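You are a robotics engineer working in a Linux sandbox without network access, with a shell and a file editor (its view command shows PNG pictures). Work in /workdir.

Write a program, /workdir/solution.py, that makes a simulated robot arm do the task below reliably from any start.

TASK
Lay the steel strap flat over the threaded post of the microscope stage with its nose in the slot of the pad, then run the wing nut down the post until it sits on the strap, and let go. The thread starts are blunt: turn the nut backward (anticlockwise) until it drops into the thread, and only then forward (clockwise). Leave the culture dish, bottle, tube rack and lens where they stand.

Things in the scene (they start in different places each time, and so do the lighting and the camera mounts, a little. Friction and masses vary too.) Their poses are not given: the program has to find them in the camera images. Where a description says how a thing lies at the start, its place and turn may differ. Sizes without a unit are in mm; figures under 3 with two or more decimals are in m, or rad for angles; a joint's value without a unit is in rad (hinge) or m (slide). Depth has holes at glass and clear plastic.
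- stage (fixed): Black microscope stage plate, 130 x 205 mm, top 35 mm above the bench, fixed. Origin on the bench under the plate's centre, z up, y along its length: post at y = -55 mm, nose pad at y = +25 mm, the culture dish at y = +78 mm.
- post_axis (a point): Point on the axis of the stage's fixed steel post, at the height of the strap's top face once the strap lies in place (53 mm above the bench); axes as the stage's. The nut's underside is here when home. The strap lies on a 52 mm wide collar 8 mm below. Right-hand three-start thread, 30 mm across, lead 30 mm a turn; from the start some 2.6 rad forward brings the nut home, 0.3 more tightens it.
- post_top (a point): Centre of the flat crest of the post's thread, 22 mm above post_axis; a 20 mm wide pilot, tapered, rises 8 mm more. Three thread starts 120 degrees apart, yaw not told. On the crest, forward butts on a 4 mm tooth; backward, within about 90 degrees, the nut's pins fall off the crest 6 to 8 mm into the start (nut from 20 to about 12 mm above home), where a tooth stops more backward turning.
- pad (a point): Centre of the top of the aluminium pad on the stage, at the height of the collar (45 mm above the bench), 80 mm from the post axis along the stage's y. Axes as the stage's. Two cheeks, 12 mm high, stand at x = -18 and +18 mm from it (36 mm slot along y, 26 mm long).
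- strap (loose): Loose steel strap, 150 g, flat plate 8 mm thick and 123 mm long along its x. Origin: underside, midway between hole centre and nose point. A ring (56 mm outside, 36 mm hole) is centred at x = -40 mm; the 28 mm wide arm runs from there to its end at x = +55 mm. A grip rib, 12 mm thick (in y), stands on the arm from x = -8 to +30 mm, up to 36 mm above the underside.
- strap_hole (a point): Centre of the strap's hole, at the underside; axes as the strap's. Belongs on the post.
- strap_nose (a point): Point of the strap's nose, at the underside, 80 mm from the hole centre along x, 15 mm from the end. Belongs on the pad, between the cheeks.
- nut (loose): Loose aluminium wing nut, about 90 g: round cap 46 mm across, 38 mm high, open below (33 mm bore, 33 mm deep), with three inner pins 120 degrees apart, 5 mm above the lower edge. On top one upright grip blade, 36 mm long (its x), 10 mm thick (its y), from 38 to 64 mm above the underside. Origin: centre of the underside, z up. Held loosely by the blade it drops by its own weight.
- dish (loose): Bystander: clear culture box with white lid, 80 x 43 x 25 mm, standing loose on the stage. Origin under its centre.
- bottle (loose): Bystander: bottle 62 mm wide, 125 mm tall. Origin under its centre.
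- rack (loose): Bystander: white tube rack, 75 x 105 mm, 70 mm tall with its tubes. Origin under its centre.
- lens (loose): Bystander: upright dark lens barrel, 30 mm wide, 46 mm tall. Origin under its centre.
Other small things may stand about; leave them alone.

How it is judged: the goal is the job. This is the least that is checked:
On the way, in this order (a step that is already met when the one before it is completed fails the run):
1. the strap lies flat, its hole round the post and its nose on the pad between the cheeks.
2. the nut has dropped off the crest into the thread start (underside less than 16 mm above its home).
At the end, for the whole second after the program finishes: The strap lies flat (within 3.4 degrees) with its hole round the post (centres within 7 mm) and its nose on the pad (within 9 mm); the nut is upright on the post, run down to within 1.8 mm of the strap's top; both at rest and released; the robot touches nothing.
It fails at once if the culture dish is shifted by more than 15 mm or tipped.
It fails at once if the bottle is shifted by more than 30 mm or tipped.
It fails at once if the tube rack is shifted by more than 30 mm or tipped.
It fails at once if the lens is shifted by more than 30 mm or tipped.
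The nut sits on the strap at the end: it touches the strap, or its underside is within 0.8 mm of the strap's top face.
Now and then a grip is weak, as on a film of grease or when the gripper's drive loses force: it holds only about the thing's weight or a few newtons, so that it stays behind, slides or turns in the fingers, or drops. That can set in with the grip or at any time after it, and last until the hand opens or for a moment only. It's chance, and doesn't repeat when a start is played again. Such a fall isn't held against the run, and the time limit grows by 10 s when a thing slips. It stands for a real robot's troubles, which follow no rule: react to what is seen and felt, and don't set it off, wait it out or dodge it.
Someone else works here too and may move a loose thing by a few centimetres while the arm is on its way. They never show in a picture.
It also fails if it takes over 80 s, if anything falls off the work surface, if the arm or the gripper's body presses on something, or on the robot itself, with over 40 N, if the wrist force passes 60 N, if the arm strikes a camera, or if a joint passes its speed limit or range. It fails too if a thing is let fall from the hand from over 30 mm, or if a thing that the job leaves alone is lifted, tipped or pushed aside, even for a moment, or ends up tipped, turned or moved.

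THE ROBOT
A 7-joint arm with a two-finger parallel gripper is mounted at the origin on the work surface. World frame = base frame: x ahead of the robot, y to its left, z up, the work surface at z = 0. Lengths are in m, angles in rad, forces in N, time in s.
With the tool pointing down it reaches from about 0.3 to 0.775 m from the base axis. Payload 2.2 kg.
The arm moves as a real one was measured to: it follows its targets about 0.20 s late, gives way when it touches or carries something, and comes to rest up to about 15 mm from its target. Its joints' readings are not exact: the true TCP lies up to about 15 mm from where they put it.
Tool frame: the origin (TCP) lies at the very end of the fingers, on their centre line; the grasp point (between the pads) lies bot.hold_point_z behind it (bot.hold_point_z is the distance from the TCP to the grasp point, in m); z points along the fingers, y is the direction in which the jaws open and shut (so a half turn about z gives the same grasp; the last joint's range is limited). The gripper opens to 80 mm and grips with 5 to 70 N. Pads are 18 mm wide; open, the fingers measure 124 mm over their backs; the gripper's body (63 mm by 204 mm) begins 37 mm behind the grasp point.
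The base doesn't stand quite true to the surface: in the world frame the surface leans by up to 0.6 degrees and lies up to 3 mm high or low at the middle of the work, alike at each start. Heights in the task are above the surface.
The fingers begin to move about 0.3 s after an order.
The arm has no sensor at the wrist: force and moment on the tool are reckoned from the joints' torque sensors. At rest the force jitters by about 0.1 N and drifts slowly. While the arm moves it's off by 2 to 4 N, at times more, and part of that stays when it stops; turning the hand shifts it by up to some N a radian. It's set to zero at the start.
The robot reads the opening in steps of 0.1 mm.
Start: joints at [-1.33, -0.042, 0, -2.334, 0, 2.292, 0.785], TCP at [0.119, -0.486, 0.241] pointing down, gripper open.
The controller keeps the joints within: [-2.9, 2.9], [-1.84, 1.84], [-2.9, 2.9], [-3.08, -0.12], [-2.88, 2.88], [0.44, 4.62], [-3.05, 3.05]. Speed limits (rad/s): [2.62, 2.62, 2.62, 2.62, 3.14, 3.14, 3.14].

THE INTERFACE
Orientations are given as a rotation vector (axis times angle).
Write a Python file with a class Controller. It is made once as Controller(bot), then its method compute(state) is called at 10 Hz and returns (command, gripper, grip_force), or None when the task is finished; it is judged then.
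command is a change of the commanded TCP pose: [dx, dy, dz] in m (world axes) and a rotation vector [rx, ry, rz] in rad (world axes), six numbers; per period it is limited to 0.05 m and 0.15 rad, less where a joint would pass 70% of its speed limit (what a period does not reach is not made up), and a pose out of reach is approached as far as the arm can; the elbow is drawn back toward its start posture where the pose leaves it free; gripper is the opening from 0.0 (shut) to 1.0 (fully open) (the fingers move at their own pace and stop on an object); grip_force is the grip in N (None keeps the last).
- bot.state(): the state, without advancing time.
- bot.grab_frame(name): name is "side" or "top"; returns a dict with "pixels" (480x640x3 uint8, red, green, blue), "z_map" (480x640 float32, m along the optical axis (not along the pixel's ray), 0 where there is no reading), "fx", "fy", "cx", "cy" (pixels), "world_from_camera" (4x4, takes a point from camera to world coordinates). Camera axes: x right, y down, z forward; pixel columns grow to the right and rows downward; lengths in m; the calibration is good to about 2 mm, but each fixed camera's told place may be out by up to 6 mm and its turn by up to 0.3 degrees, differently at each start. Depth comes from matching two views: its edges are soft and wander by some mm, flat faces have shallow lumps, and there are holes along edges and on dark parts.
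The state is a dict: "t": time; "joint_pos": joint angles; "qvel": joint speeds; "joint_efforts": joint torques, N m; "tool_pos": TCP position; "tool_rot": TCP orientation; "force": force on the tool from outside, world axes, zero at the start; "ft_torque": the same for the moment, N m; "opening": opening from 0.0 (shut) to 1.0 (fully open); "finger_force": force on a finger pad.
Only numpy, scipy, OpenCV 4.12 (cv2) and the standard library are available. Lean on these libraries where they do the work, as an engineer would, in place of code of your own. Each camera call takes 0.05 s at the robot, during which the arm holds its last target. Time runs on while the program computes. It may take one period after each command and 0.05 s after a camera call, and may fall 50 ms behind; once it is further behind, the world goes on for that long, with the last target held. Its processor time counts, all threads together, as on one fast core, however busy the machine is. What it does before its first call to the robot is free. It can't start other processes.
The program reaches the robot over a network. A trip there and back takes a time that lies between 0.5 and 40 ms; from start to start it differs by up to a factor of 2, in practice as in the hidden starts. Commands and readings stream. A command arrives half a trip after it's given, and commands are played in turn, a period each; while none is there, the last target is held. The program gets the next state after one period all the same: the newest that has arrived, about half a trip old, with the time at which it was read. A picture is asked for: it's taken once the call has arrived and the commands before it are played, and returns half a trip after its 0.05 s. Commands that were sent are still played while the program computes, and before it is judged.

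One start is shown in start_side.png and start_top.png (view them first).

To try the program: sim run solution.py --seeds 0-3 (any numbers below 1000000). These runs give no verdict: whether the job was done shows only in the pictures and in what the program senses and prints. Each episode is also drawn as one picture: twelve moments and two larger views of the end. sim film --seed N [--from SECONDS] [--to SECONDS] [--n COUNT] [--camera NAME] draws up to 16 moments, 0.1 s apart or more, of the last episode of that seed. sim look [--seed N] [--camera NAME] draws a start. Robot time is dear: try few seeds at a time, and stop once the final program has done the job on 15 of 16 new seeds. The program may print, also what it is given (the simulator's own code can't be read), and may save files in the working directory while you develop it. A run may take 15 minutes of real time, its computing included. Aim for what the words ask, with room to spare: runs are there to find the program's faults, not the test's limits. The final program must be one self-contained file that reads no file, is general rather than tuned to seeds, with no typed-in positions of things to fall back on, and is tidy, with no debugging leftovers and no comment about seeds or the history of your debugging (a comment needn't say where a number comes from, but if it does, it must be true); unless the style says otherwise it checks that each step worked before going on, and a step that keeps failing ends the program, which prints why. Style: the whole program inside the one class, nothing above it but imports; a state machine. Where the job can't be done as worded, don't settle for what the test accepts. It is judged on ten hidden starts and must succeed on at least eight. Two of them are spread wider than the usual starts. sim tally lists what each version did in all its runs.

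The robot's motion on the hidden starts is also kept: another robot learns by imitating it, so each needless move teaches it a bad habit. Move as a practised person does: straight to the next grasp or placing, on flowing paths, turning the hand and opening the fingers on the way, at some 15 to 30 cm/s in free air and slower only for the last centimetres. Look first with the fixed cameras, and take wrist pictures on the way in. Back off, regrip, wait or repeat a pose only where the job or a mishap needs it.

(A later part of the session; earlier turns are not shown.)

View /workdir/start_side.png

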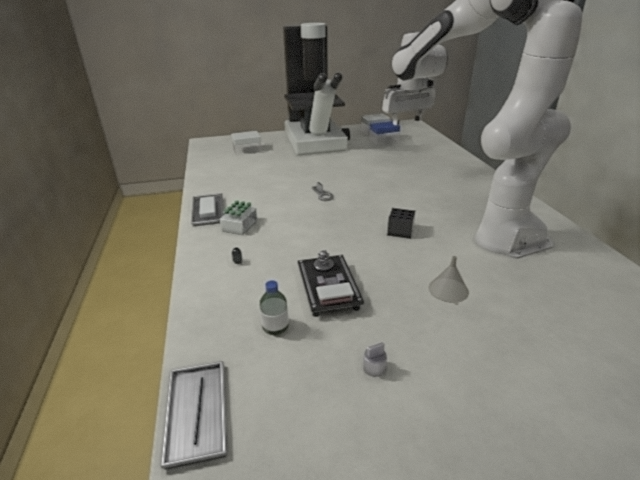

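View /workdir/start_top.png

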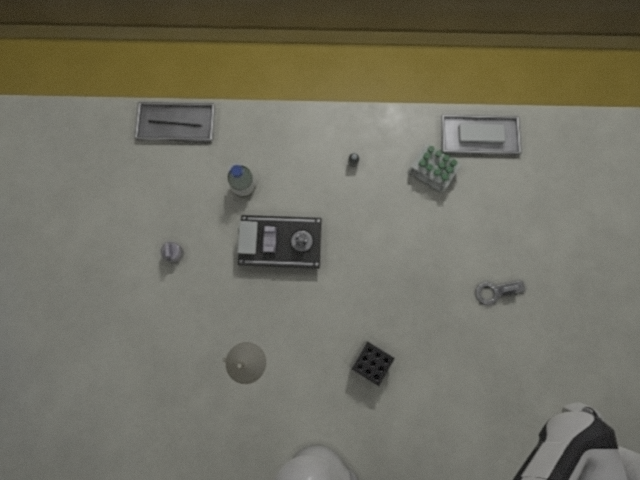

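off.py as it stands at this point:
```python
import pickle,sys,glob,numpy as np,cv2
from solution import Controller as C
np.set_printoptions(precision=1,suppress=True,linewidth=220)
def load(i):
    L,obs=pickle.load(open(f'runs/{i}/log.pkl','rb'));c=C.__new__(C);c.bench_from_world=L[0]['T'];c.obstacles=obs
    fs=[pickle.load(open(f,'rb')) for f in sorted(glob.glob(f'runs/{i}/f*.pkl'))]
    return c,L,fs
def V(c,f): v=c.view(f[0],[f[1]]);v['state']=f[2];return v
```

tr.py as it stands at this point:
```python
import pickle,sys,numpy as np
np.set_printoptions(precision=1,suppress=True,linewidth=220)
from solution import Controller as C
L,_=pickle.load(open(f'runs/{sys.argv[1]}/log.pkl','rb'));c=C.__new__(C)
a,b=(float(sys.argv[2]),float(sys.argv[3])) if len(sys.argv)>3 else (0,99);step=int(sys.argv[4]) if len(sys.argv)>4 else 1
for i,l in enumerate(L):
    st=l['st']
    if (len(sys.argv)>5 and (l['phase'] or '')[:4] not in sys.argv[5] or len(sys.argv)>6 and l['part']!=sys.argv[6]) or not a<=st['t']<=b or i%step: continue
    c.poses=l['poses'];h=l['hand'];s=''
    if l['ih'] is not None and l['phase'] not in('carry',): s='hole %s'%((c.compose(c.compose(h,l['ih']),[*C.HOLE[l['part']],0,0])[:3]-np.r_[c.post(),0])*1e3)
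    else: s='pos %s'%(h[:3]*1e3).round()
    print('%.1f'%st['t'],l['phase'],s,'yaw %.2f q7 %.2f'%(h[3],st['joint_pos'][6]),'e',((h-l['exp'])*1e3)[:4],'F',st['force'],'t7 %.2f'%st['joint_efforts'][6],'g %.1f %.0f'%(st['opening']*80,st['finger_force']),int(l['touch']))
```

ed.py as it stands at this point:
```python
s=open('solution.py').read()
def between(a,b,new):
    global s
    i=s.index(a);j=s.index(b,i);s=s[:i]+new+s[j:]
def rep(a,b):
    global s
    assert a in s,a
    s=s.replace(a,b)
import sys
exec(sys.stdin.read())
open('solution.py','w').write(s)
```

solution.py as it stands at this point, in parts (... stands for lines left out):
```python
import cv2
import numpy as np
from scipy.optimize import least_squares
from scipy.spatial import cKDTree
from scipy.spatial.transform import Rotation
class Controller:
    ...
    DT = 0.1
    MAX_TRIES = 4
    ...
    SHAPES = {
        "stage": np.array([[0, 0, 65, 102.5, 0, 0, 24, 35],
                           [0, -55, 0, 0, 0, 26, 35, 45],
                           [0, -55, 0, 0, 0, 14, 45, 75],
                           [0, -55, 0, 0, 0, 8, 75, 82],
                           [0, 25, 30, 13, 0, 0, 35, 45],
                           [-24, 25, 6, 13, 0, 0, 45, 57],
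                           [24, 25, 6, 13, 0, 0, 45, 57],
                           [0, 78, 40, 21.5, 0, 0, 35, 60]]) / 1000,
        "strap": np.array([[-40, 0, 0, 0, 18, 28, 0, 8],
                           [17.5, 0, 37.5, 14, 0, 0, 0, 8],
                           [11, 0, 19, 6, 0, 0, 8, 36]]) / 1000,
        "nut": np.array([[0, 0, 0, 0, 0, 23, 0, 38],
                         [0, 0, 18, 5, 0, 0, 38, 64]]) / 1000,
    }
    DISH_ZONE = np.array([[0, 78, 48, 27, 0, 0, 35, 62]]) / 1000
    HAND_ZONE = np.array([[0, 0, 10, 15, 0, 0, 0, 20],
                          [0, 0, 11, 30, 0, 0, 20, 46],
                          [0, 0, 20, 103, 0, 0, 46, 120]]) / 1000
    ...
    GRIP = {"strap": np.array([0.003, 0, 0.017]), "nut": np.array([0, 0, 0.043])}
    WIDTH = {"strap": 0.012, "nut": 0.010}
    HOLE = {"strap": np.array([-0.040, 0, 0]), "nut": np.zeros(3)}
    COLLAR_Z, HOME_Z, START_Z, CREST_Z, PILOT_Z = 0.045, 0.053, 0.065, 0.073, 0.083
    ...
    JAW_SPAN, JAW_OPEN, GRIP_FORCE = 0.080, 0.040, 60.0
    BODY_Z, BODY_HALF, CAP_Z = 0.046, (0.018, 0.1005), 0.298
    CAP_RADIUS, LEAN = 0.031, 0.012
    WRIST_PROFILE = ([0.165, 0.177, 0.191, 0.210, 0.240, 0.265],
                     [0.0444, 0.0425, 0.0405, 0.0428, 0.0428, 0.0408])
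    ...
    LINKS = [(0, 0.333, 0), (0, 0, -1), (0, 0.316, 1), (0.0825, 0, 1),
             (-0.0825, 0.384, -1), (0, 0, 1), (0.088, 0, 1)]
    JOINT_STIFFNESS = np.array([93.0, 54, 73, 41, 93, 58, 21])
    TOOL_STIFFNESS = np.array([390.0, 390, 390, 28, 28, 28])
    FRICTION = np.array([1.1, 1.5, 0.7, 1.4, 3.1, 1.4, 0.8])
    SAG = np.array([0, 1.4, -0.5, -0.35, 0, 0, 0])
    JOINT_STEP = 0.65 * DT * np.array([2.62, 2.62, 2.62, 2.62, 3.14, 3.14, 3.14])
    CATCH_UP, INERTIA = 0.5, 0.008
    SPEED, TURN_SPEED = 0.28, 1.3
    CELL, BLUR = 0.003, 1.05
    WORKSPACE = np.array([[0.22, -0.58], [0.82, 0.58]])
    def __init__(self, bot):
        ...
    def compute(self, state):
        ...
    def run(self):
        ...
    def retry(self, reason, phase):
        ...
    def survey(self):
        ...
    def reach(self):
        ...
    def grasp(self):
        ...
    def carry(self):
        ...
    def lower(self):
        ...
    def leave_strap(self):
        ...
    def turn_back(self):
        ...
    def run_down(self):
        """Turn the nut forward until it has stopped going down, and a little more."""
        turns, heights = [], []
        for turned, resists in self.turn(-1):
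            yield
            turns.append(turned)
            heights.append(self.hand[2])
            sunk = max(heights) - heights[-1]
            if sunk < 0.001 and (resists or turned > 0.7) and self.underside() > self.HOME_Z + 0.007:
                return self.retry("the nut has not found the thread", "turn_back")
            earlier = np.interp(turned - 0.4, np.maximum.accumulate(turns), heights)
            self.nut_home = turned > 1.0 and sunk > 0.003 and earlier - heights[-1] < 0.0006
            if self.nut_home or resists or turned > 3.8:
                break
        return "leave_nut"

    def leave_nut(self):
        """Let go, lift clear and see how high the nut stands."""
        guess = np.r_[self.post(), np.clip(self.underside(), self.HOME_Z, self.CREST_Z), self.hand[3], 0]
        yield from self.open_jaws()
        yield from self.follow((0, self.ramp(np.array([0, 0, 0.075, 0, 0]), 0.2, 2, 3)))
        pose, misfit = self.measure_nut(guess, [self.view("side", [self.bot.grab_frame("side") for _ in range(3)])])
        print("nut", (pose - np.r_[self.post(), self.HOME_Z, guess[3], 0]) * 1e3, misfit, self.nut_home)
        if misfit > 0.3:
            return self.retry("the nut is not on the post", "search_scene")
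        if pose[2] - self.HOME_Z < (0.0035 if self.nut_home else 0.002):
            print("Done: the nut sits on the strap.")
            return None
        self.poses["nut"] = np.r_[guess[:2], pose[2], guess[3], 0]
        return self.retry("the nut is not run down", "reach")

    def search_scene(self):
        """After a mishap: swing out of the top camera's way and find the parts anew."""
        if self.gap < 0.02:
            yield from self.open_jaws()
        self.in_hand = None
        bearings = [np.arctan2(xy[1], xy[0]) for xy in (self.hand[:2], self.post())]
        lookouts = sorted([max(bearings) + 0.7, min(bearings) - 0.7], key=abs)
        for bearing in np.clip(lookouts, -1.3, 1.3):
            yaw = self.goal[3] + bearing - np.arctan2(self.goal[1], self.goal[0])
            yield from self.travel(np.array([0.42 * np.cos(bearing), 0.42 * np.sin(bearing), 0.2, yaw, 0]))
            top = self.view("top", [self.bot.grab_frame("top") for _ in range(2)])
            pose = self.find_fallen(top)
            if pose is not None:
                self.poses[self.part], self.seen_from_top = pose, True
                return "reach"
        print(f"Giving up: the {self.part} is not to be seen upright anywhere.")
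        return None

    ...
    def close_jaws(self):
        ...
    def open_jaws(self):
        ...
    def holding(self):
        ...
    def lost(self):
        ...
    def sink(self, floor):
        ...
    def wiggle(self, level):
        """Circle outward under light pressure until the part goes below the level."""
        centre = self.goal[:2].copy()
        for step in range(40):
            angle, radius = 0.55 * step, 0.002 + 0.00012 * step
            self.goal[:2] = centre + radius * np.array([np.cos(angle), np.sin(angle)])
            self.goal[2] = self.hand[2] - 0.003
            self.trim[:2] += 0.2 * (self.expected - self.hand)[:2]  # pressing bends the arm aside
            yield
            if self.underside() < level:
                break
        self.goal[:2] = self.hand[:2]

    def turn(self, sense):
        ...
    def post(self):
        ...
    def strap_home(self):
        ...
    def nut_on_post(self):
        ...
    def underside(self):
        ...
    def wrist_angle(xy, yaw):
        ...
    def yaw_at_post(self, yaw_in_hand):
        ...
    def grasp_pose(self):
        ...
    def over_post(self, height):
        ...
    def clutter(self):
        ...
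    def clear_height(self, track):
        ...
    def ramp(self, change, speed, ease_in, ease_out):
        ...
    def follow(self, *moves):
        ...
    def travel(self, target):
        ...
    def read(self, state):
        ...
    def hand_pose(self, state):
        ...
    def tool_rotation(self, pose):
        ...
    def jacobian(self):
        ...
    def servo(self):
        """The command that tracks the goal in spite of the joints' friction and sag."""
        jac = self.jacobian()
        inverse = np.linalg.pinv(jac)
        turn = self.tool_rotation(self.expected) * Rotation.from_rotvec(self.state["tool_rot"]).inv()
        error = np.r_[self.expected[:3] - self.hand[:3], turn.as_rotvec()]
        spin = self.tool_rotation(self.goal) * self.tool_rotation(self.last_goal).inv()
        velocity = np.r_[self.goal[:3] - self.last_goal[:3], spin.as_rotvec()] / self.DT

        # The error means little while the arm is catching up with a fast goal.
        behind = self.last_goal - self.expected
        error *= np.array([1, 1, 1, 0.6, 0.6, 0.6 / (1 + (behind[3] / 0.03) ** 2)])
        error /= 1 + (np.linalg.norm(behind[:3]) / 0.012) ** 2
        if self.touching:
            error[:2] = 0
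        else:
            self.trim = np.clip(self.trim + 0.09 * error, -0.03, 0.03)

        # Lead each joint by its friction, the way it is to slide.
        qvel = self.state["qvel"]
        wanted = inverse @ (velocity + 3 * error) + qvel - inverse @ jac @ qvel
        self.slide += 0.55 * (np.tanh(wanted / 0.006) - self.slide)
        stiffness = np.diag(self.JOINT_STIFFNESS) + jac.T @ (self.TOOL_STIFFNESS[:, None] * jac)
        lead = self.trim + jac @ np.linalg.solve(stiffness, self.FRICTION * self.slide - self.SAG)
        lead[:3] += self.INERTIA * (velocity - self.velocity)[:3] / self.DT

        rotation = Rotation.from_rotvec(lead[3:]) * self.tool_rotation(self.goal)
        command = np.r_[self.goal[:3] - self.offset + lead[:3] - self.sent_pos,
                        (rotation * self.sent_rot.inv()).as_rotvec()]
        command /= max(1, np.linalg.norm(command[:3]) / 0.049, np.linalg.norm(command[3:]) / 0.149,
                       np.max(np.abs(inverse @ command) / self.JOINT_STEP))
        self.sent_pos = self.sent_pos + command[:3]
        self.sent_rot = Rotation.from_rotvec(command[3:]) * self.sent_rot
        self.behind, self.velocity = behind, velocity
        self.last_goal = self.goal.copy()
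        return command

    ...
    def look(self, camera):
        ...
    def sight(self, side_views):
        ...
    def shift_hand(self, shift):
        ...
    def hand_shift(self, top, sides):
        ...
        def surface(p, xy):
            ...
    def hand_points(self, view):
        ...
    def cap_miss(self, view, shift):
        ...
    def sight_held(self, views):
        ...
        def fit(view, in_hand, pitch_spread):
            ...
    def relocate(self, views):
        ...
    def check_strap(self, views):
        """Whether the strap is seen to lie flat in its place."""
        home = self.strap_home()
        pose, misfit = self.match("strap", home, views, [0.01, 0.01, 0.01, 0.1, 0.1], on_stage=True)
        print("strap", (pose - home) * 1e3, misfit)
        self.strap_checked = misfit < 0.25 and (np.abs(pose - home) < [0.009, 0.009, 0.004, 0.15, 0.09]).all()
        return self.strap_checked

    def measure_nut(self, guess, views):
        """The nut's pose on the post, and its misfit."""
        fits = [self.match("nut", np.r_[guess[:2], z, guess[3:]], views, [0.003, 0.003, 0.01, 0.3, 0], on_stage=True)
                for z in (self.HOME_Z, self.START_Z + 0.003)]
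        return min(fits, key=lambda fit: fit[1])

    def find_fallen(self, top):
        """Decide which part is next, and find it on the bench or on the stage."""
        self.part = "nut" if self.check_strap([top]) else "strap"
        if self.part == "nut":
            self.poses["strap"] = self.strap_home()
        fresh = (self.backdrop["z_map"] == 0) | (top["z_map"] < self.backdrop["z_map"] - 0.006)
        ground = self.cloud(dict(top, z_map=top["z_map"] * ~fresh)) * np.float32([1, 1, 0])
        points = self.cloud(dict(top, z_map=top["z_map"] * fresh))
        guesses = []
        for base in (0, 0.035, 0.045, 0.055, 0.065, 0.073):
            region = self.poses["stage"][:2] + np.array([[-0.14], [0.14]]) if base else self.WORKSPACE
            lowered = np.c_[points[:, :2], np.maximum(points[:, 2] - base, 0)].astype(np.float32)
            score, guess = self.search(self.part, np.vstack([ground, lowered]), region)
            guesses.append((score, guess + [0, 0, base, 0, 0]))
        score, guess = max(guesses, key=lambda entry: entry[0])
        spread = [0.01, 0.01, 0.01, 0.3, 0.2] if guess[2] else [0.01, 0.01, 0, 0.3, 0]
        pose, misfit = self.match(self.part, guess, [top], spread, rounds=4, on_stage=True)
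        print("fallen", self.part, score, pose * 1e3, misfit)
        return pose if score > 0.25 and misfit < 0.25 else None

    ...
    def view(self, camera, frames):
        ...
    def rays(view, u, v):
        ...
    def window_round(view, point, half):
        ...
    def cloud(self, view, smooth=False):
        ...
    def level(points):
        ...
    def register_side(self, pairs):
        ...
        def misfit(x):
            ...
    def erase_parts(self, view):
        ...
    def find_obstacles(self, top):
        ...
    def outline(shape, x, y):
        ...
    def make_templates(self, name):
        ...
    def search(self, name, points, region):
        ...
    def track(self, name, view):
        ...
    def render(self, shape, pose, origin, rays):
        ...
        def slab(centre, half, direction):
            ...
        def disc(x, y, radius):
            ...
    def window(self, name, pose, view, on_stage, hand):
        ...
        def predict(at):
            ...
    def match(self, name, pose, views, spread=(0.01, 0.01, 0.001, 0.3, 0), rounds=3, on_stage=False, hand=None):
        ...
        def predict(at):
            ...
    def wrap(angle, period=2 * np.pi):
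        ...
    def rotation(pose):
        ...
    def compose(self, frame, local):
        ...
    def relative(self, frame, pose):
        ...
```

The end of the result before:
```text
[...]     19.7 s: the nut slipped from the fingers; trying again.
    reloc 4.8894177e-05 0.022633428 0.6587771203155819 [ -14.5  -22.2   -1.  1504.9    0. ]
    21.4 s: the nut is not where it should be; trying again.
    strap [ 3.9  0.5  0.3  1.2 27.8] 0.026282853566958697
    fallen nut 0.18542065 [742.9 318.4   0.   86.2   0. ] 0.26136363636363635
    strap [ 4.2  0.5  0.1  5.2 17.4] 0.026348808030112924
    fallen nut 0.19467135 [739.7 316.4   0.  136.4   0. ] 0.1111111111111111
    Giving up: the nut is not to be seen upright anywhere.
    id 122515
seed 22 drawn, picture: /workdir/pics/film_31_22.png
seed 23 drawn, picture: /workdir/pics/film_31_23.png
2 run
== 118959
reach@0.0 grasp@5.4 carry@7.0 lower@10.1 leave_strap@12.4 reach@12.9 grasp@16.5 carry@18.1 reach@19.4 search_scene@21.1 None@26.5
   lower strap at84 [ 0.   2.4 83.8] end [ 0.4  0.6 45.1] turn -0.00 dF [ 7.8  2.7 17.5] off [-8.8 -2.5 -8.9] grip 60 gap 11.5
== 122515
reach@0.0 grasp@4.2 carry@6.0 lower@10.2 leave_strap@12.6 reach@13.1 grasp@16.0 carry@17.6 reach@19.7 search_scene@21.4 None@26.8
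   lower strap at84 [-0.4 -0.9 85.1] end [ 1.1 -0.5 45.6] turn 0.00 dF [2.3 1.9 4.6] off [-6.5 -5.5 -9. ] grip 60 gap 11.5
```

```bash
cd /workdir && cat > tv.py <<'E'
from off import *
ims=[]
for a in sys.argv[1:]:
    i,k=a.split(':');c,L,fs=load(i);f=fs[int(k)];ims.append(f[1]['pixels'][:,:,::-1]);print(i,k,f[0],f[3],len(fs))
while len(ims)%2:ims.append(ims[0]*0)
cv2.imwrite('pics/d.png',np.vstack([np.hstack(ims[i:i+2]) for i in range(0,len(ims),2)]))
E
python3 tv.py 118959:-3 118959:-1 122515:-3 122515:-1; python3 tr.py 118959 18.3 19.6 | cut -c1-130
```

View /workdir/pics/d.png

```text
118959 -3 top search_scene 21
118959 -1 top search_scene 21
122515 -3 top search_scene 21
122515 -1 top search_scene 21
18.4 carry pos [ 548. -281.   48.] yaw 1.31 q7 -0.94 e [ 1.7 -1.  -6.9  0.4] F [ 3.6  1.2 -1.4] t7 -1.08 g 9.6 60 0
18.5 carry pos [ 549. -282.   60.] yaw 1.31 q7 -0.95 e [  2.5  -1.2 -10.    0.3] F [ 3.8  1.7 -2.3] t7 -1.13 g 9.6 60 0
18.6 carry pos [ 550. -282.   78.] yaw 1.31 q7 -0.95 e [  3.3  -2.7 -10.   -1.7] F [ 4.6 -0.3 -1.4] t7 -0.99 g 9.6 60 0
18.7 carry pos [ 552. -279.   99.] yaw 1.31 q7 -0.95 e [ 4.3 -4.9 -8.7  0.6] F [ 2.6  1.2 -1.8] t7 -0.30 g 9.6 60 0
18.8 carry pos [ 556. -270.  120.] yaw 1.31 q7 -0.94 e [ 5.9 -6.5 -7.1  5.2] F [ 2.5 -0.7 -1. ] t7 0.02 g 9.6 60 0
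18.9 carry pos [ 562. -254.  142.] yaw 1.30 q7 -0.91 e [ 7.6 -7.1 -4.7  6.1] F [ 2.4 -0.3 -1.2] t7 0.00 g 9.6 60 0
19.0 carry pos [ 568. -233.  160.] yaw 1.29 q7 -0.87 e [ 8.9 -5.7 -1.2  7. ] F [3.5 1.  1.1] t7 -0.26 g 12.3 0 0
19.1 carry pos [ 574. -208.  173.] yaw 1.29 q7 -0.82 e [ 9.7 -3.5  2.3  8.3] F [3.6 1.  1.4] t7 -0.22 g 13.8 0 0
19.2 carry pos [ 579. -182.  178.] yaw 1.27 q7 -0.76 e [ 8.6 -1.6  3.1  9. ] F [2.2 1.  1.2] t7 -0.04 g 14.0 0 0
19.3 carry pos [ 582. -157.  179.] yaw 1.26 q7 -0.71 e [6.9 0.6 2.1 9.7] F [ 1.9  0.6 -0.3] t7 0.06 g 10.6 0 0
19.4 reach pos [ 586. -133.  179.] yaw 1.26 q7 -0.66 e [ 5.8  3.3  1.1 10.4] F [2.6 2.9 0.1] t7 -0.21 g 2.4 0 0
19.5 reach pos [ 589. -114.  179.] yaw 1.25 q7 -0.62 e [4.8 5.3 0.4 9.5] F [3.2 3.  0.3] t7 -0.31 g 0.4 0 0
19.6 reach pos [ 590. -105.  178.] yaw 1.25 q7 -0.61 e [ 4.   7.2  0.5 10.6] F [ 4.2  2.8 -0.1] t7 -0.35 g 0.4 0 0
```

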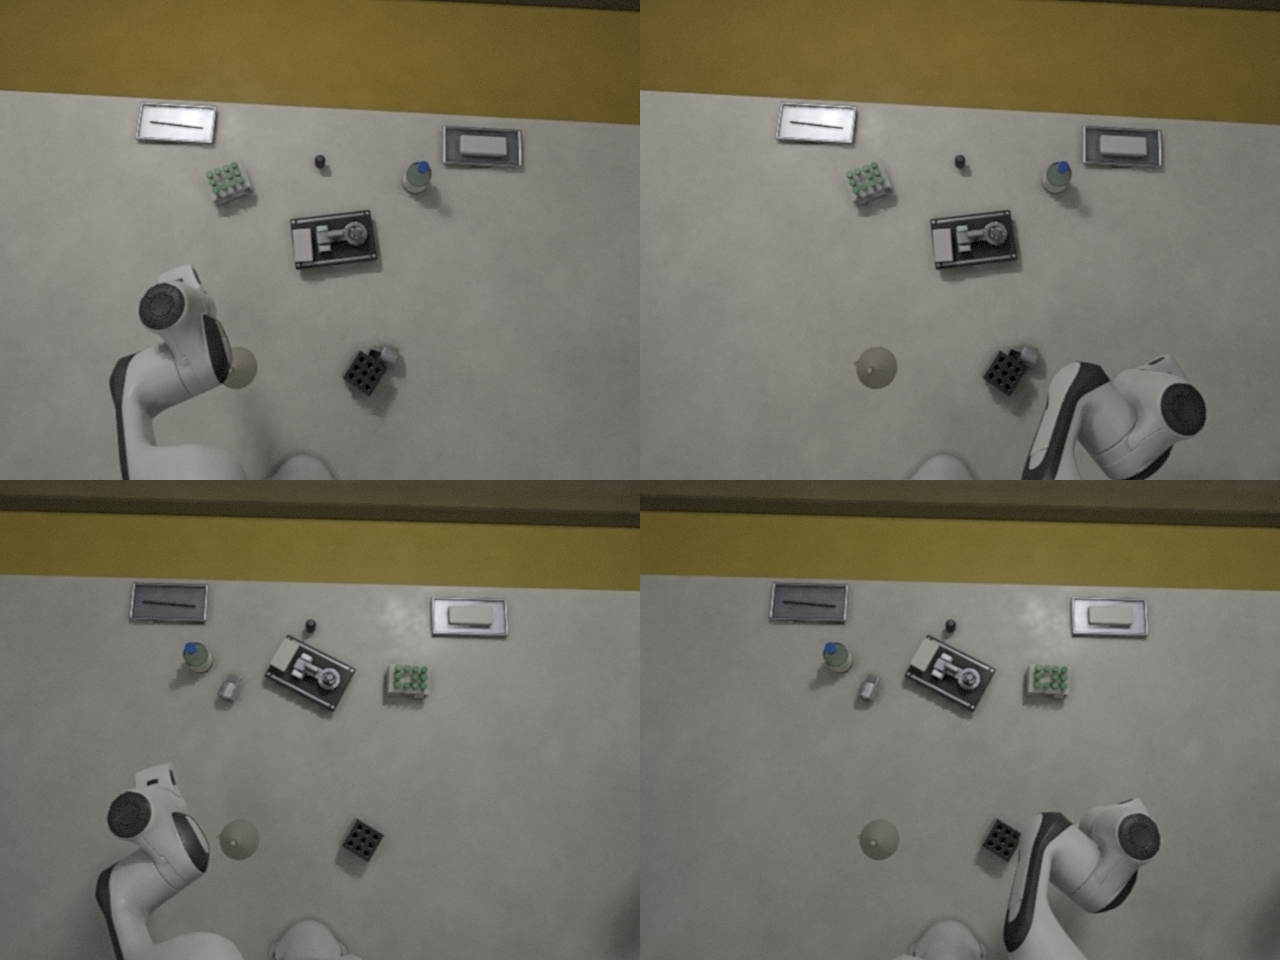

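```bash
cd /workdir && python3 tr.py 121835 25.5 31 2 lowe nut | cut -c1-120;echo; python3 tr.py 120201 26.5 32 2 lowe nut | cut -c1-120; echo; python3 tr.py 118959 10.8 12.6 1 | cut -c1-120
```

```text
25.5 lower hole [ 0.8  1.  86.4] yaw 1.21 q7 -0.61 e [ 0.8  1.  -2.  -0.5] F [ -0.9 -11.5  -1.4] t7 -1.27 g 9.6 60 0
25.7 lower hole [ 0.1  0.4 83.1] yaw 1.21 q7 -0.61 e [ 0.   0.3 -1.5 -2.2] F [ -0.6 -12.   -1.1] t7 -1.20 g 9.6 60 0
25.9 lower hole [ 0.3  0.8 79.8] yaw 1.21 q7 -0.61 e [ 0.3  0.7  1.4 -1.6] F [ -1.  -12.6   2.3] t7 -1.13 g 9.6 60 1
26.1 lower hole [ 1.2  1.  79.5] yaw 1.21 q7 -0.61 e [ 1.2  0.8  7.9 -1.2] F [ -2.2 -12.8   5.8] t7 -1.19 g 9.6 60 1
26.3 lower hole [ 2.4  1.8 80.3] yaw 1.21 q7 -0.61 e [ 0.9  1.1  5.  -0. ] F [ -0.9 -13.3   1. ] t7 -0.70 g 9.6 60 1
26.5 lower hole [ 2.1  1.5 79.7] yaw 1.21 q7 -0.61 e [ 1.6 -0.4  3.   1.2] F [ -0.3 -13.4   2.9] t7 -0.65 g 9.6 60 1
26.7 lower hole [ 2.   1.2 79.7] yaw 1.21 q7 -0.61 e [ 3.4 -0.4  3.   0.9] F [ -0.1 -12.3   2.9] t7 -1.13 g 9.6 60 1
26.9 lower hole [ 1.9  0.3 79.6] yaw 1.21 q7 -0.61 e [ 3.9  0.7  2.9 -2. ] F [ -0.4 -11.3   4.1] t7 -1.45 g 9.6 60 1
27.1 lower hole [ 1.7 -0.6 79.6] yaw 1.21 q7 -0.61 e [ 2.   1.5  2.9 -3.7] F [ -0.6 -11.9   1.6] t7 -0.97 g 9.6 60 1
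27.3 lower hole [ 1.7 -0.5 79.6] yaw 1.21 q7 -0.61 e [-0.5  0.9  3.  -1.5] F [ -0.8 -12.6   1.9] t7 -0.69 g 9.6 60 1
27.5 lower hole [ 1.8  0.2 79.6] yaw 1.21 q7 -0.60 e [-0.7 -1.2  3.   1.1] F [ -0.6 -12.9   2.4] t7 -0.65 g 9.6 60 1
27.7 lower hole [ 1.4  1.4 79.7] yaw 1.21 q7 -0.60 e [ 1.3 -1.7  3.1  1.4] F [  0.3 -11.9   1.8] t7 -0.73 g 9.6 60 1
27.9 lower hole [-1.1  1.2 79.6] yaw 1.21 q7 -0.60 e [ 1.7 -0.4  2.9  0.3] F [  0.1 -10.7   2.7] t7 -1.21 g 9.6 60 1
28.1 lower hole [-1.9 -1.6 79.6] yaw 1.21 q7 -0.60 e [ 0.8  0.1  2.9 -3.4] F [  0.3 -10.8   2.5] t7 -1.33 g 9.6 60 1
28.3 lower hole [-2.1 -2.7 79.6] yaw 1.21 q7 -0.60 e [-2.7  0.6  3.  -4. ] F [  0.6 -11.3   1.4] t7 -0.77 g 9.6 60 1
28.5 lower hole [-1.1 -0.8 79.8] yaw 1.21 q7 -0.60 e [-4.7  0.2  3.2 -0.7] F [  0.  -10.7   1.4] t7 -0.40 g 9.6 60 1
28.7 lower hole [-0.1  3.2 79.8] yaw 1.21 q7 -0.60 e [-3.   0.4  3.1  1.6] F [ -2.3 -11.5   3.4] t7 -0.51 g 9.6 60 1
28.9 lower hole [-0.5  3.2 79.8] yaw 1.21 q7 -0.59 e [ 0.7 -0.7  3.   0.9] F [ -0.2 -11.2   2.4] t7 -0.87 g 9.6 60 1
29.1 lower hole [-1.6  1.5 79.8] yaw 1.21 q7 -0.59 e [ 2.7  0.7  3.  -2.2] F [-0.1 -8.8  2.5] t7 -1.21 g 9.6 60 1
29.3 lower hole [-2.5 -4.1 79.7] yaw 1.21 q7 -0.60 e [ 0.1 -0.7  2.9 -4.5] F [ -1.2 -10.8   0.5] t7 -1.36 g 9.6 60 1
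29.5 lower hole [-1.4 -4.8 79.4] yaw 1.21 q7 -0.60 e [-3.5 -0.8  2.6 -3.9] F [ -1.8 -11.    0.6] t7 -0.83 g 9.6 60 1
29.7 lower hole [ 1.5 -0.5 77.8] yaw 1.21 q7 -0.60 e [-3.4 -0.5  1.3  2.6] F [  0.1 -15.9   0.9] t7 -0.62 g 9.6 60 1
29.9 lower hole [ 1.6 -0.6 77.7] yaw 1.21 q7 -0.59 e [-0.8 -5.1  2.3 -0.9] F [ -0.8 -14.9   1.7] t7 -0.64 g 9.6 60 1
30.1 lower hole [ 1.1 -1.1 76.7] yaw 1.21 q7 -0.59 e [ 4.1 -5.4  1.7 -1.9] F [ -0.6 -13.7   1.8] t7 -1.25 g 9.6 60 0
30.3 lower hole [ 0.5 -1.8 74.1] yaw 1.21 q7 -0.59 e [ 0.1 -2.4  3.7 -3.3] F [ -1.5 -13.4   1.4] t7 -1.03 g 9.6 60 1

26.6 lower hole [ 0.2  1.7 87.1] yaw 1.14 q7 -0.65 e [ 0.1  1.6 -2.2  0.3] F [-2.9 -0.9 -0.7] t7 -0.14 g 9.6 60 0
26.8 lower hole [ 0.2  1.9 85.1] yaw 1.14 q7 -0.65 e [ 0.2  1.9 -1.7  3.9] F [-2.5 -0.6 -1. ] t7 0.04 g 9.6 60 0
27.0 lower hole [ 0.5  1.9 83.5] yaw 1.14 q7 -0.65 e [ 0.5  1.9 -0.9  5.4] F [-2.4 -0.2 -0.7] t7 0.09 g 9.6 60 0
27.2 lower hole [ 0.4  1.5 81.3] yaw 1.15 q7 -0.65 e [ 0.4  1.4 -0.7  5.9] F [-2.6 -0.4 -0.3] t7 0.22 g 9.6 60 0
27.4 lower hole [ 0.9  0.8 78.4] yaw 1.14 q7 -0.65 e [0.8 0.7 1.7 4.2] F [-3.1 -0.4  2.8] t7 0.20 g 9.6 60 1
27.6 lower hole [ 1.8 -0.2 78.2] yaw 1.14 q7 -0.65 e [ 1.7 -0.3  8.1  2.4] F [-4.1 -1.1  5.3] t7 0.24 g 9.6 60 1
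27.8 lower hole [ 2.8  0.1 78.8] yaw 1.14 q7 -0.64 e [ 1.3 -0.5  4.8  1.9] F [-3.8 -1.8  0.9] t7 0.21 g 9.6 60 1
28.0 lower hole [ 2.3 -0.3 78.3] yaw 1.14 q7 -0.64 e [ 1.8 -2.1  3.   1.3] F [-3.4 -2.2  2.3] t7 0.27 g 9.6 60 1
28.2 lower hole [ 2.3 -0.5 78.3] yaw 1.14 q7 -0.64 e [ 3.7 -2.   3.  -0. ] F [-3.  -1.5  3.1] t7 -0.29 g 9.6 60 1
28.4 lower hole [ 2.2 -0.8 78.3] yaw 1.14 q7 -0.64 e [ 4.2 -0.3  3.  -1.1] F [-2.2 -0.9  3.4] t7 -0.23 g 9.6 60 1
28.6 lower hole [ 2.2 -0.8 78.3] yaw 1.14 q7 -0.64 e [2.6 1.4 3.1 1.3] F [-2.7 -1.2  2.5] t7 0.22 g 9.6 60 1
28.8 lower hole [ 2.3 -0.5 78.3] yaw 1.14 q7 -0.63 e [0.2 1.  3.  3.3] F [-2.7 -2.8  2. ] t7 0.45 g 9.6 60 1
29.0 lower hole [ 2.3 -0.3 78.3] yaw 1.14 q7 -0.63 e [-0.1 -1.4  3.   2.4] F [-2.4 -3.6  1.8] t7 0.46 g 9.6 60 1
29.2 lower hole [ 0.2  1.5 78.4] yaw 1.14 q7 -0.63 e [ 0.2 -1.4  3.1  2.4] F [-1.8 -2.9  1.3] t7 0.23 g 9.6 60 1
29.4 lower hole [-3.5  1.  78.3] yaw 1.14 q7 -0.63 e [-0.8 -0.6  3.  -2.1] F [-0.8 -1.3  1.7] t7 -0.28 g 9.6 60 1
29.6 lower hole [-4.1 -0.3 78.3] yaw 1.14 q7 -0.63 e [-1.4  1.4  3.  -2.1] F [-0.9 -1.1  1.9] t7 -0.21 g 9.6 60 1
29.8 lower hole [-3.7 -0.4 78.5] yaw 1.14 q7 -0.63 e [-4.3  3.   3.2 -2. ] F [-1.  -1.6 -0.4] t7 0.22 g 9.6 60 1
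30.0 lower hole [-0.7  1.  78.5] yaw 1.14 q7 -0.63 e [-4.4  2.1  3.1  1.8] F [-1.5 -0.9  0.2] t7 0.38 g 9.6 60 1
30.2 lower hole [ 0.1  1.4 78.6] yaw 1.14 q7 -0.62 e [-2.7 -1.4  3.1  2.1] F [-2.6 -1.7  0.2] t7 0.32 g 9.6 60 1
30.4 lower hole [-0.4  1.5 78.4] yaw 1.14 q7 -0.62 e [ 0.8 -2.5  2.9  1.6] F [-1.6 -0.9  1. ] t7 -0.04 g 9.6 60 1
30.6 lower hole [-1.4  0.3 78.4] yaw 1.14 q7 -0.62 e [ 2.8 -0.5  3.  -1.2] F [-1.2  0.2  1.8] t7 -0.44 g 9.6 60 1
30.8 lower hole [-2.5 -3.7 78.4] yaw 1.13 q7 -0.62 e [ 0.2 -0.2  3.  -4.8] F [-1.5 -0.7 -0.9] t7 -0.43 g 9.6 60 1
31.0 lower hole [-0.6 -3.7 78.3] yaw 1.14 q7 -0.62 e [-2.7  0.4  2.8 -4.2] F [-0.8 -1.5 -1.8] t7 0.25 g 9.6 60 1
31.2 lower hole [ 2.  -2.5 77. ] yaw 1.14 q7 -0.62 e [-2.9 -2.4  1.7  0.9] F [-2.1 -4.5 -0.5] t7 0.53 g 9.6 60 1
31.4 lower hole [ 1.6 -3.  76.8] yaw 1.14 q7 -0.62 e [-1.4 -2.9  3.6 -1.1] F [-1.4 -1.3 -0.2] t7 -0.16 g 9.6 60 1

10.8 lower hole [-0.   1.7 87.1] yaw -1.37 q7 2.02 e [-0.1  1.5 -1.7  2.8] F [ 0.4 -0.2  0.2] t7 0.36 g 11.5 60 0
10.9 lower hole [ 0.   2.4 83.8] yaw -1.37 q7 2.02 e [-0.1  2.2 -1.6  3.5] F [ 0.6 -0.6 -0.2] t7 0.20 g 11.5 60 0
11.0 lower hole [-0.1  2.3 80.8] yaw -1.37 q7 2.02 e [-0.2  2.1 -2.3  2.9] F [ 0.5 -0.4 -0.8] t7 0.30 g 11.5 60 0
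11.1 lower hole [-0.2  1.8 79.2] yaw -1.37 q7 2.02 e [-0.3  1.7 -2.2  2.2] F [ 0.1  0.2 -0.2] t7 0.48 g 11.5 60 0
11.2 lower hole [-0.   1.6 77.7] yaw -1.37 q7 2.02 e [-0.1  1.5 -1.1  2.3] F [ 0.1  0.2 -0.3] t7 0.47 g 11.5 60 0
11.3 lower hole [ 0.2  1.8 75.1] yaw -1.37 q7 2.02 e [ 0.1  1.7 -0.7  3.2] F [ 0.2  0.4 -0.3] t7 0.45 g 11.5 60 0
11.4 lower hole [ 0.1  1.8 72. ] yaw -1.37 q7 2.02 e [-0.   1.7 -0.5  3.3] F [ 0.1  0.9 -0.6] t7 0.46 g 11.5 60 0
11.5 lower hole [ 0.1  1.3 68.8] yaw -1.37 q7 2.02 e [-0.   1.2 -0.3  3.1] F [ 0.5  0.  -0.5] t7 0.39 g 11.5 60 0
11.6 lower hole [ 0.   0.9 65.5] yaw -1.37 q7 2.02 e [-0.1  0.8 -0.3  3.8] F [ 0.5 -0.6 -0.2] t7 0.39 g 11.5 60 0
11.7 lower hole [-0.1  0.8 62.1] yaw -1.37 q7 2.02 e [-0.2  0.7 -0.2  3.4] F [-0.  -0.9 -1.4] t7 0.26 g 11.5 60 0
11.8 lower hole [-0.2  0.9 58.7] yaw -1.37 q7 2.03 e [-0.3  0.9 -0.2  2.7] F [ 0.5 -1.4 -1. ] t7 0.24 g 11.5 60 0
11.9 lower hole [-0.4  1.3 55.2] yaw -1.37 q7 2.03 e [-0.4  1.2 -0.2  2.1] F [-1.1 -1.2 -1. ] t7 0.12 g 11.5 60 0
12.0 lower hole [-0.5  1.4 51.7] yaw -1.37 q7 2.03 e [-0.6  1.4 -0.2  1.9] F [-1.9 -1.7 -0.5] t7 -0.11 g 11.5 60 0
12.1 lower hole [-0.7  1.3 48.2] yaw -1.37 q7 2.03 e [-0.8  1.2 -0.1  1.1] F [-1.2 -1.2 -0.9] t7 -0.08 g 11.5 60 0
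12.2 lower hole [-0.9  0.8 44.9] yaw -1.37 q7 2.03 e [-0.9  0.8  0.1  1. ] F [-6.6  0.5 15.7] t7 0.11 g 11.5 60 1
12.3 lower hole [ 0.4  0.6 45.1] yaw -1.37 q7 2.03 e [0.3 0.6 3.7 2.1] F [-1.8 -0.6  1.8] t7 0.18 g 11.5 60 1
12.4 leave_strap hole [ 1.2  0.6 45. ] yaw -1.37 q7 2.03 e [1.1 0.6 7.1 2.4] F [-2.6 -1.   5.3] t7 0.14 g 11.5 60 1
12.5 leave_strap hole [ 1.9  0.6 44.9] yaw -1.37 q7 2.03 e [ 1.8  0.6 10.5  2. ] F [-3.3 -1.5  7.3] t7 0.01 g 11.5 60 1
```

```bash
cd /workdir && cat > ye.py <<'E'
import pickle,sys,numpy as np
from solution import Controller as C
c=C.__new__(C)
for i in sys.argv[1:]:
    L,_=pickle.load(open(f'runs/{i}/log.pkl','rb'))
    for k,l in enumerate(L):
        if l['phase']=='lower' and L[k-1]['phase']!='lower':
            g=L[k-8:k+14];print(i,l['part'],'x=%.2f'%l['hand'][0])
            print('  goal',' '.join('%4.1f'%((m['goal'][1]-m['off'][1]-g[-1]['goal'][1]+g[-1]['off'][1])*1e3) for m in g))
            print('  err ',' '.join('%4.1f'%((m['hand'][1]-m['exp'][1])*1e3) for m in g))
            print('  trim',' '.join('%4.1f'%(m['trim'][1]*1e3) for m in g))
E
python3 ye.py 122239 122285 121877 121759 121443 118959 122515
```

```text
122239 strap x=0.60
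  goal  4.2  4.2  4.2  4.2  4.2  4.2  4.2  4.2  3.2  2.1  1.1 -0.0 -0.0 -0.0 -0.0 -0.0 -0.0 -0.0 -0.0 -0.0 -0.0 -0.0
  err  -0.4 -1.9 -2.1 -0.4  1.1  2.0  2.2  1.5 -0.5 -0.6 -0.1 -0.0 -0.0  0.3  0.5  0.8  0.9  1.0  0.9  0.8  0.6  0.4
  trim  1.6  1.7  1.8  1.8  1.7  1.5  1.3  1.2  1.3  1.3  1.3  1.3  1.3  1.3  1.3  1.2  1.1  1.0  1.0  0.9  0.9  0.8
122239 nut x=0.58
  goal -2.3 -2.3 -2.3 -2.3 -2.3 -2.3 -2.3 -2.3 -1.5 -0.8  0.0  0.0  0.0  0.0  0.0  0.0  0.0  0.0  0.0  0.0  0.0  0.0
  err   1.0  1.3  0.9  0.9  0.3 -0.8 -0.0 -0.1 -1.5 -1.7 -2.1 -1.4 -0.4  0.0 -0.8 -1.9 -2.5 -2.2 -1.6 -1.4 -1.5 -1.5
  trim -2.3 -2.3 -2.4 -2.4 -2.4 -2.4 -2.4 -2.4 -2.2 -2.1 -2.0 -1.9 -1.8 -1.8 -1.8 -1.6 -1.4 -1.3 -1.1 -1.0 -0.9 -0.8
122285 strap x=0.52
  goal  1.7  1.7  1.7  1.7  1.7  1.7  1.7  1.7  1.1  0.6  0.0  0.0  0.0  0.0  0.0  0.0  0.0  0.0  0.0  0.0  0.0  0.0
  err  -0.7 -1.5 -1.9 -1.0  0.1  1.2  2.1  2.3  1.1  0.9  0.9  0.7  0.7  0.5  0.4  0.2 -0.0  0.4  0.8  0.8  0.5 -0.2
  trim  1.0  1.1  1.2  1.3  1.3  1.2  1.0  0.8  0.7  0.6  0.5  0.5  0.4  0.4  0.4  0.4  0.4  0.3  0.3  0.2  0.2  0.2
122285 nut x=0.49
  goal -4.7 -4.7 -4.7 -4.7 -4.7 -4.7 -4.7 -4.7 -3.5 -2.3 -1.2  0.0  0.0  0.0  0.0  0.0  0.0  0.0  0.0  0.0  0.0  0.0
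  err   2.7  3.1  2.4  1.4  0.5 -0.6 -1.0 -1.0 -0.8 -0.8 -1.2 -1.1 -0.9 -0.8 -0.3 -0.6 -1.3 -1.5 -1.1 -0.8 -1.0 -1.2
  trim -2.2 -2.3 -2.4 -2.5 -2.5 -2.5 -2.4 -2.3 -2.3 -2.2 -2.1 -2.0 -2.0 -1.9 -1.9 -1.8 -1.7 -1.6 -1.5 -1.5 -1.4 -1.3
121877 strap x=0.64
  goal -4.2 -4.2 -4.2 -4.2 -4.2 -4.2 -4.2 -4.2 -3.2 -2.1 -1.1  0.0  0.0  0.0  0.0  0.0  0.0  0.0  0.0  0.0  0.0  0.0
  err   3.4  3.6  3.1  2.0  0.9 -0.6 -1.6 -1.4 -0.4 -0.4 -0.9 -1.1 -0.9 -0.4 -0.4 -0.9 -1.0 -1.2 -1.3 -1.5 -1.6 -1.5
  trim -1.7 -1.8 -1.9 -2.1 -2.1 -2.1 -1.9 -1.8 -1.8 -1.7 -1.7 -1.6 -1.5 -1.5 -1.5 -1.4 -1.3 -1.2 -1.1 -1.0 -0.8 -0.7
121877 nut x=0.63
  goal  2.8  2.8  2.8  2.8  2.8  2.8  2.8  2.8  1.8  0.7 -0.4 -0.4 -0.4 -0.4 -0.4 -0.4 -0.4 -0.4 -0.4 -0.4 -0.4 -0.0
  err  -3.7 -4.1 -3.7 -1.9 -0.5  0.8  1.6  2.0  1.5  1.3  1.3 -0.0 -1.2 -1.7 -1.3 -0.9 -0.3  0.6  1.2  1.0  0.8  0.4
  trim  0.7  0.9  1.0  1.2  1.2  1.1  1.0  0.8  0.7  0.6  0.5  0.5  0.6  0.7  0.8  0.9  0.9  0.8  0.8  0.7  0.7  0.7
121759 strap x=0.46
  goal  3.5  3.5  3.5  3.5  3.5  3.5  3.5  3.5  2.6  1.8  0.9  0.0  0.0  0.0  0.0  0.0  0.0  0.0  0.0  0.0  0.0  0.0
  err   0.5  0.9  1.3  1.0  0.0 -0.9 -0.6  0.0  0.4  0.4  0.7  0.6  0.3  0.3 -0.0  0.3  0.5  0.4  0.2 -0.0 -0.1 -0.1
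  trim  1.2  1.1  1.1  1.0  1.0  1.1  1.1  1.1  1.1  1.0  1.0  0.9  0.9  0.9  0.9  0.9  0.8  0.8  0.8  0.8  0.8  0.8
121759 nut x=0.44
  goal -2.7 -2.7 -2.7 -2.7 -2.7 -2.7 -2.7 -2.7 -1.6 -0.6  0.4  0.4  0.4  0.4  0.4  0.4  0.4  0.4  0.4  0.4 -0.0  0.0
  err   0.1  0.1  0.7  0.6  0.1 -0.1 -0.2 -0.5 -0.4 -0.2 -0.4  0.2  0.5  0.6  0.2 -0.2 -0.3 -0.3 -0.2 -0.2 -0.4 -0.4
  trim -1.4 -1.4 -1.4 -1.4 -1.4 -1.4 -1.4 -1.4 -1.3 -1.3 -1.3 -1.3 -1.3 -1.4 -1.4 -1.4 -1.4 -1.4 -1.3 -1.3 -1.3 -1.3
121443 strap x=0.61
  goal -4.2 -4.2 -4.2 -4.2 -4.2 -4.2 -4.2 -4.2 -3.1 -2.1 -1.0  0.0  0.0  0.0  0.0  0.0  0.0  0.0  0.0  0.0  0.0  0.0
  err   1.5  0.4 -0.7 -1.6 -2.5 -3.0 -2.7 -2.9 -2.2 -1.9 -2.4 -1.9 -0.4  0.2 -0.0 -0.9 -1.5 -1.6 -1.4 -1.1 -1.0 -0.9
  trim -2.1 -2.1 -2.0 -1.9 -1.8 -1.5 -1.3 -1.0 -0.8 -0.7 -0.5 -0.4 -0.3 -0.3 -0.3 -0.3 -0.2 -0.0  0.1  0.2  0.2  0.3
121443 nut x=0.60
  goal  3.5  3.5  3.5  3.5  3.5  3.5  3.5  3.5  2.6  1.7  0.9  0.0  0.0  0.0  0.0  0.0  0.0  0.0  0.0  0.0  0.0  0.0
  err  -2.9 -3.3 -2.9 -1.8 -0.4  2.5  3.8  2.3  1.8  2.4  3.3  3.2  2.3  1.6  1.6  2.4  2.8  2.5  2.1  1.7  1.6  1.7
  trim  1.6  1.7  1.9  2.0  2.0  1.8  1.5  1.3  1.1  0.9  0.7  0.5  0.3  0.2  0.1 -0.1 -0.4 -0.6 -0.8 -0.9 -1.1 -1.2
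121443 nut x=0.60
  goal  0.3  0.3  0.3  0.3  0.3  0.3  0.3  0.3  0.2  0.1  0.1 -0.0 -0.0 -0.0 -0.0 -0.0 -0.0 -0.0 -0.0 -0.0 -0.0 -0.0
  err   1.0  1.4  1.5  1.1  0.6  0.2  0.1  0.1 -0.0 -0.0 -0.0  0.0  0.0  0.0 -0.1 -0.2 -0.3 -0.2 -0.2 -0.1 -0.4 -0.5
  trim -1.3 -1.4 -1.5 -1.6 -1.7 -1.7 -1.7 -1.7 -1.7 -1.7 -1.7 -1.7 -1.7 -1.7 -1.7 -1.7 -1.7 -1.7 -1.6 -1.6 -1.6 -1.6
118959 strap x=0.58
  goal  1.9  1.9  1.9  1.9  1.9  1.9  1.9  1.9  1.3  0.6  0.0  0.0  0.0  0.0  0.0  0.0  0.0  0.0  0.0  0.0  0.0  0.0
  err  -0.2 -0.4  0.3  0.8  1.6  1.9  1.2  0.5  1.4  1.6  2.0  1.5  0.6  0.2  0.9  1.5  2.2  2.1  1.7  1.5  1.7  1.7
  trim  1.1  1.1  1.1  1.0  0.9  0.8  0.6  0.6  0.5  0.4  0.2  0.1  0.1  0.0 -0.0 -0.1 -0.3 -0.5 -0.6 -0.7 -0.8 -0.9
122515 strap x=0.68
  goal -2.3 -2.3 -2.3 -2.3 -2.3 -2.3 -2.3 -2.3 -1.5 -0.8  0.0  0.0  0.0  0.0  0.0  0.0  0.0  0.0  0.0  0.0  0.0  0.0
  err   0.8  0.2 -0.7 -1.9 -3.1 -3.2 -2.5 -2.5 -2.0 -1.7 -2.0 -1.6 -0.5  0.3  0.1 -0.3 -0.6 -0.8 -0.9 -0.9 -0.8 -0.7
  trim -1.6 -1.6 -1.6 -1.4 -1.2 -0.9 -0.7 -0.5 -0.3 -0.2 -0.0  0.1  0.1  0.1  0.1  0.1  0.2  0.2  0.3  0.3  0.4  0.5
```

```bash
cd /workdir && python3 ed.py <<'E'
rep('''            self.trim = np.clip(self.trim + 0.09 * error, -0.03, 0.03)
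''','''            # Round the base there is no sag to learn, and braking would wind the trim up.
            across = np.r_[-self.hand[1], self.hand[0], 0, 0, 0, 0] / np.linalg.norm(self.hand[:2])
            gain = 0.15 / (1 + (np.linalg.norm(behind[:2]) / 0.0015) ** 2)
            self.trim = np.clip(self.trim + 0.09 * error + (gain - 0.09) * (across @ error) * across, -0.03, 0.03)
''')
rep('0.55 * step, 0.002 + 0.00012 * step','0.5 * step, 0.0038 + 0.00008 * step')
rep('''            self.nut_home = turned > 1.0 and sunk > 0.003 and earlier - heights[-1] < 0.0006
''','''            stopped = turned > 1.0 and sunk > 0.003 and earlier - heights[-1] < 0.0006
            self.nut_home = stopped or (resists and self.underside() < self.HOME_Z + 0.005)
''')
between('    def leave_nut(self):','    def search_scene','''    def leave_nut(self):
        """Let go, lift clear and see how high the nut stands."""
        yaw = self.hand[3]
        yield from self.open_jaws()
        yield from self.follow((0, self.ramp(np.array([0, 0, 0.075, 0, 0]), 0.2, 2, 3)))
        pose, misfit = self.measure_nut(yaw, self.view("side", [self.bot.grab_frame("side") for _ in range(3)]))
        print("nut", (pose - np.r_[self.post(), self.HOME_Z, yaw, 0]) * 1e3, misfit, self.nut_home)
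        if misfit > 0.3:
            return self.retry("the nut is not seen on the post", "search_scene")
        if self.nut_home and pose[2] - self.HOME_Z < 0.0035:
            print("Done: the nut sits on the strap.")
            return None
        self.poses["nut"] = np.r_[self.post(), pose[2:]]
        return self.retry("the nut is not run down tight", "reach")

''')
between('    def measure_nut','        fresh =','''    def measure_nut(self, yaw, view):
        """The nut's pose on the post, and its misfit. Once let go, it may have spun down by itself."""
        fits = []
        for turn in (0, np.pi / 3, -np.pi / 3):
            fits += [self.match("nut", np.r_[self.post(), z, yaw + turn, 0], [view], [0.003, 0.003, 0.01, 0.5, 0],
                                rounds=4, on_stage=True) for z in (self.HOME_Z, self.CREST_Z - 0.003)]
            best = min(fits, key=lambda fit: fit[1])
            if self.nut_home and best[1] < 0.2:
                break
        return best

    def find_fallen(self, top):
        """Decide which part is next, and find it on the bench or on the stage."""
        self.part = "nut" if self.strap_checked or self.check_strap([top]) else "strap"
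        if self.part == "nut":
            self.poses["strap"] = self.strap_home()
''')
rep('score > 0.25 and misfit < 0.25','score > 0.35 and misfit < 0.2')
E
cat > a13.py <<'E'
from off import *
import time
for i in sys.argv[1:]:
    c,L,fs=load(i);c.poses=L[-1]['poses'];c.templates={n:c.make_templates(n) for n in C.SHAPES}
    c.backdrop=c.erase_parts.__func__(type('X',(C,),{'__init__':lambda s:None,'poses':L[0]['poses']})(),c.view('top',[fs[0][1],fs[1][1]]))
    k=[j for j,f in enumerate(fs) if f[3]=='leave_nut'][0]
    l=[l for l in L if l['phase']=='leave_nut'][0];c.poses=l['poses'];yaw=l['hand'][3]
    for c.nut_home in (True,False):
        t=time.time();p,m=c.measure_nut(yaw,c.view('side',[f[1] for f in fs[k:k+3]]));print(i,(p-np.r_[c.post(),.053,yaw,0])*1e3,round(m,3),round(time.time()-t,2))
    for j,f in enumerate(fs):
        if f[3]=='search_scene' and j<k+7 and j>k and (j-k)%2: c.strap_checked=True;t=time.time();c.find_fallen(c.view('top',[f[1],fs[j+1][1]]));print(c.post(),time.time()-t)
E
export OMP_NUM_THREADS=1 OPENBLAS_NUM_THREADS=1; python3 a13.py 121835 120201 122239 122285 121877 120963 121759 121443 120225
```

```text
121835 [  -0.    -0.2   -1.1 1165.9    0. ] 0.173 0.04
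121835 [  -0.    -0.2   -1.1 1165.9    0. ] 0.173 0.05
fallen nut 0.5455699 [ 664.6 -115.9   53.  2230.8   10.4] 0.023305084745762712
[ 0.7 -0.1] 0.29203224182128906
fallen nut 0.52343106 [ 663.7 -116.7   53.1 2238.3  -36.5] 0.04536082474226804
[ 0.7 -0.1] 0.29328036308288574
120201 [  -0.1   -2.1   -2.  1098.4    0. ] 0.029 0.03
120201 [  -0.1   -2.1   -2.  1098.4    0. ] 0.029 0.04
122239 [ 1.8  0.2 -0.  46.4  0. ] 0.061 0.02
122239 [ 1.8  0.2 -0.  46.4  0. ] 0.061 0.04
122285 [   2.9   -1.8   -0.9 -159.6    0. ] 0.116 0.02
122285 [   2.9   -1.8   -0.9 -159.6    0. ] 0.116 0.05
121877 [ 0.5  1.6 -0.2  6.9  0. ] 0.087 0.02
121877 [ 0.5  1.6 -0.2  6.9  0. ] 0.087 0.05
120963 [  0.9  -0.4   0.6 -47.    0. ] 0.048 0.02
120963 [  0.9  -0.4   0.6 -47.    0. ] 0.048 0.04
121759 [ 0.6  0.8  1.  29.   0. ] 0.042 0.02
121759 [ 0.6  0.8  1.  29.   0. ] 0.042 0.05
121443 [   2.3   -0.7   -1.1 -109.5    0. ] 0.058 0.02
121443 [   2.3   -0.7   -1.1 -109.5    0. ] 0.058 0.04
120225 [ 1.   0.1  0.1 96.5  0. ] 0.074 0.02
120225 [ 1.   0.1  0.1 96.5  0. ] 0.074 0.05
```

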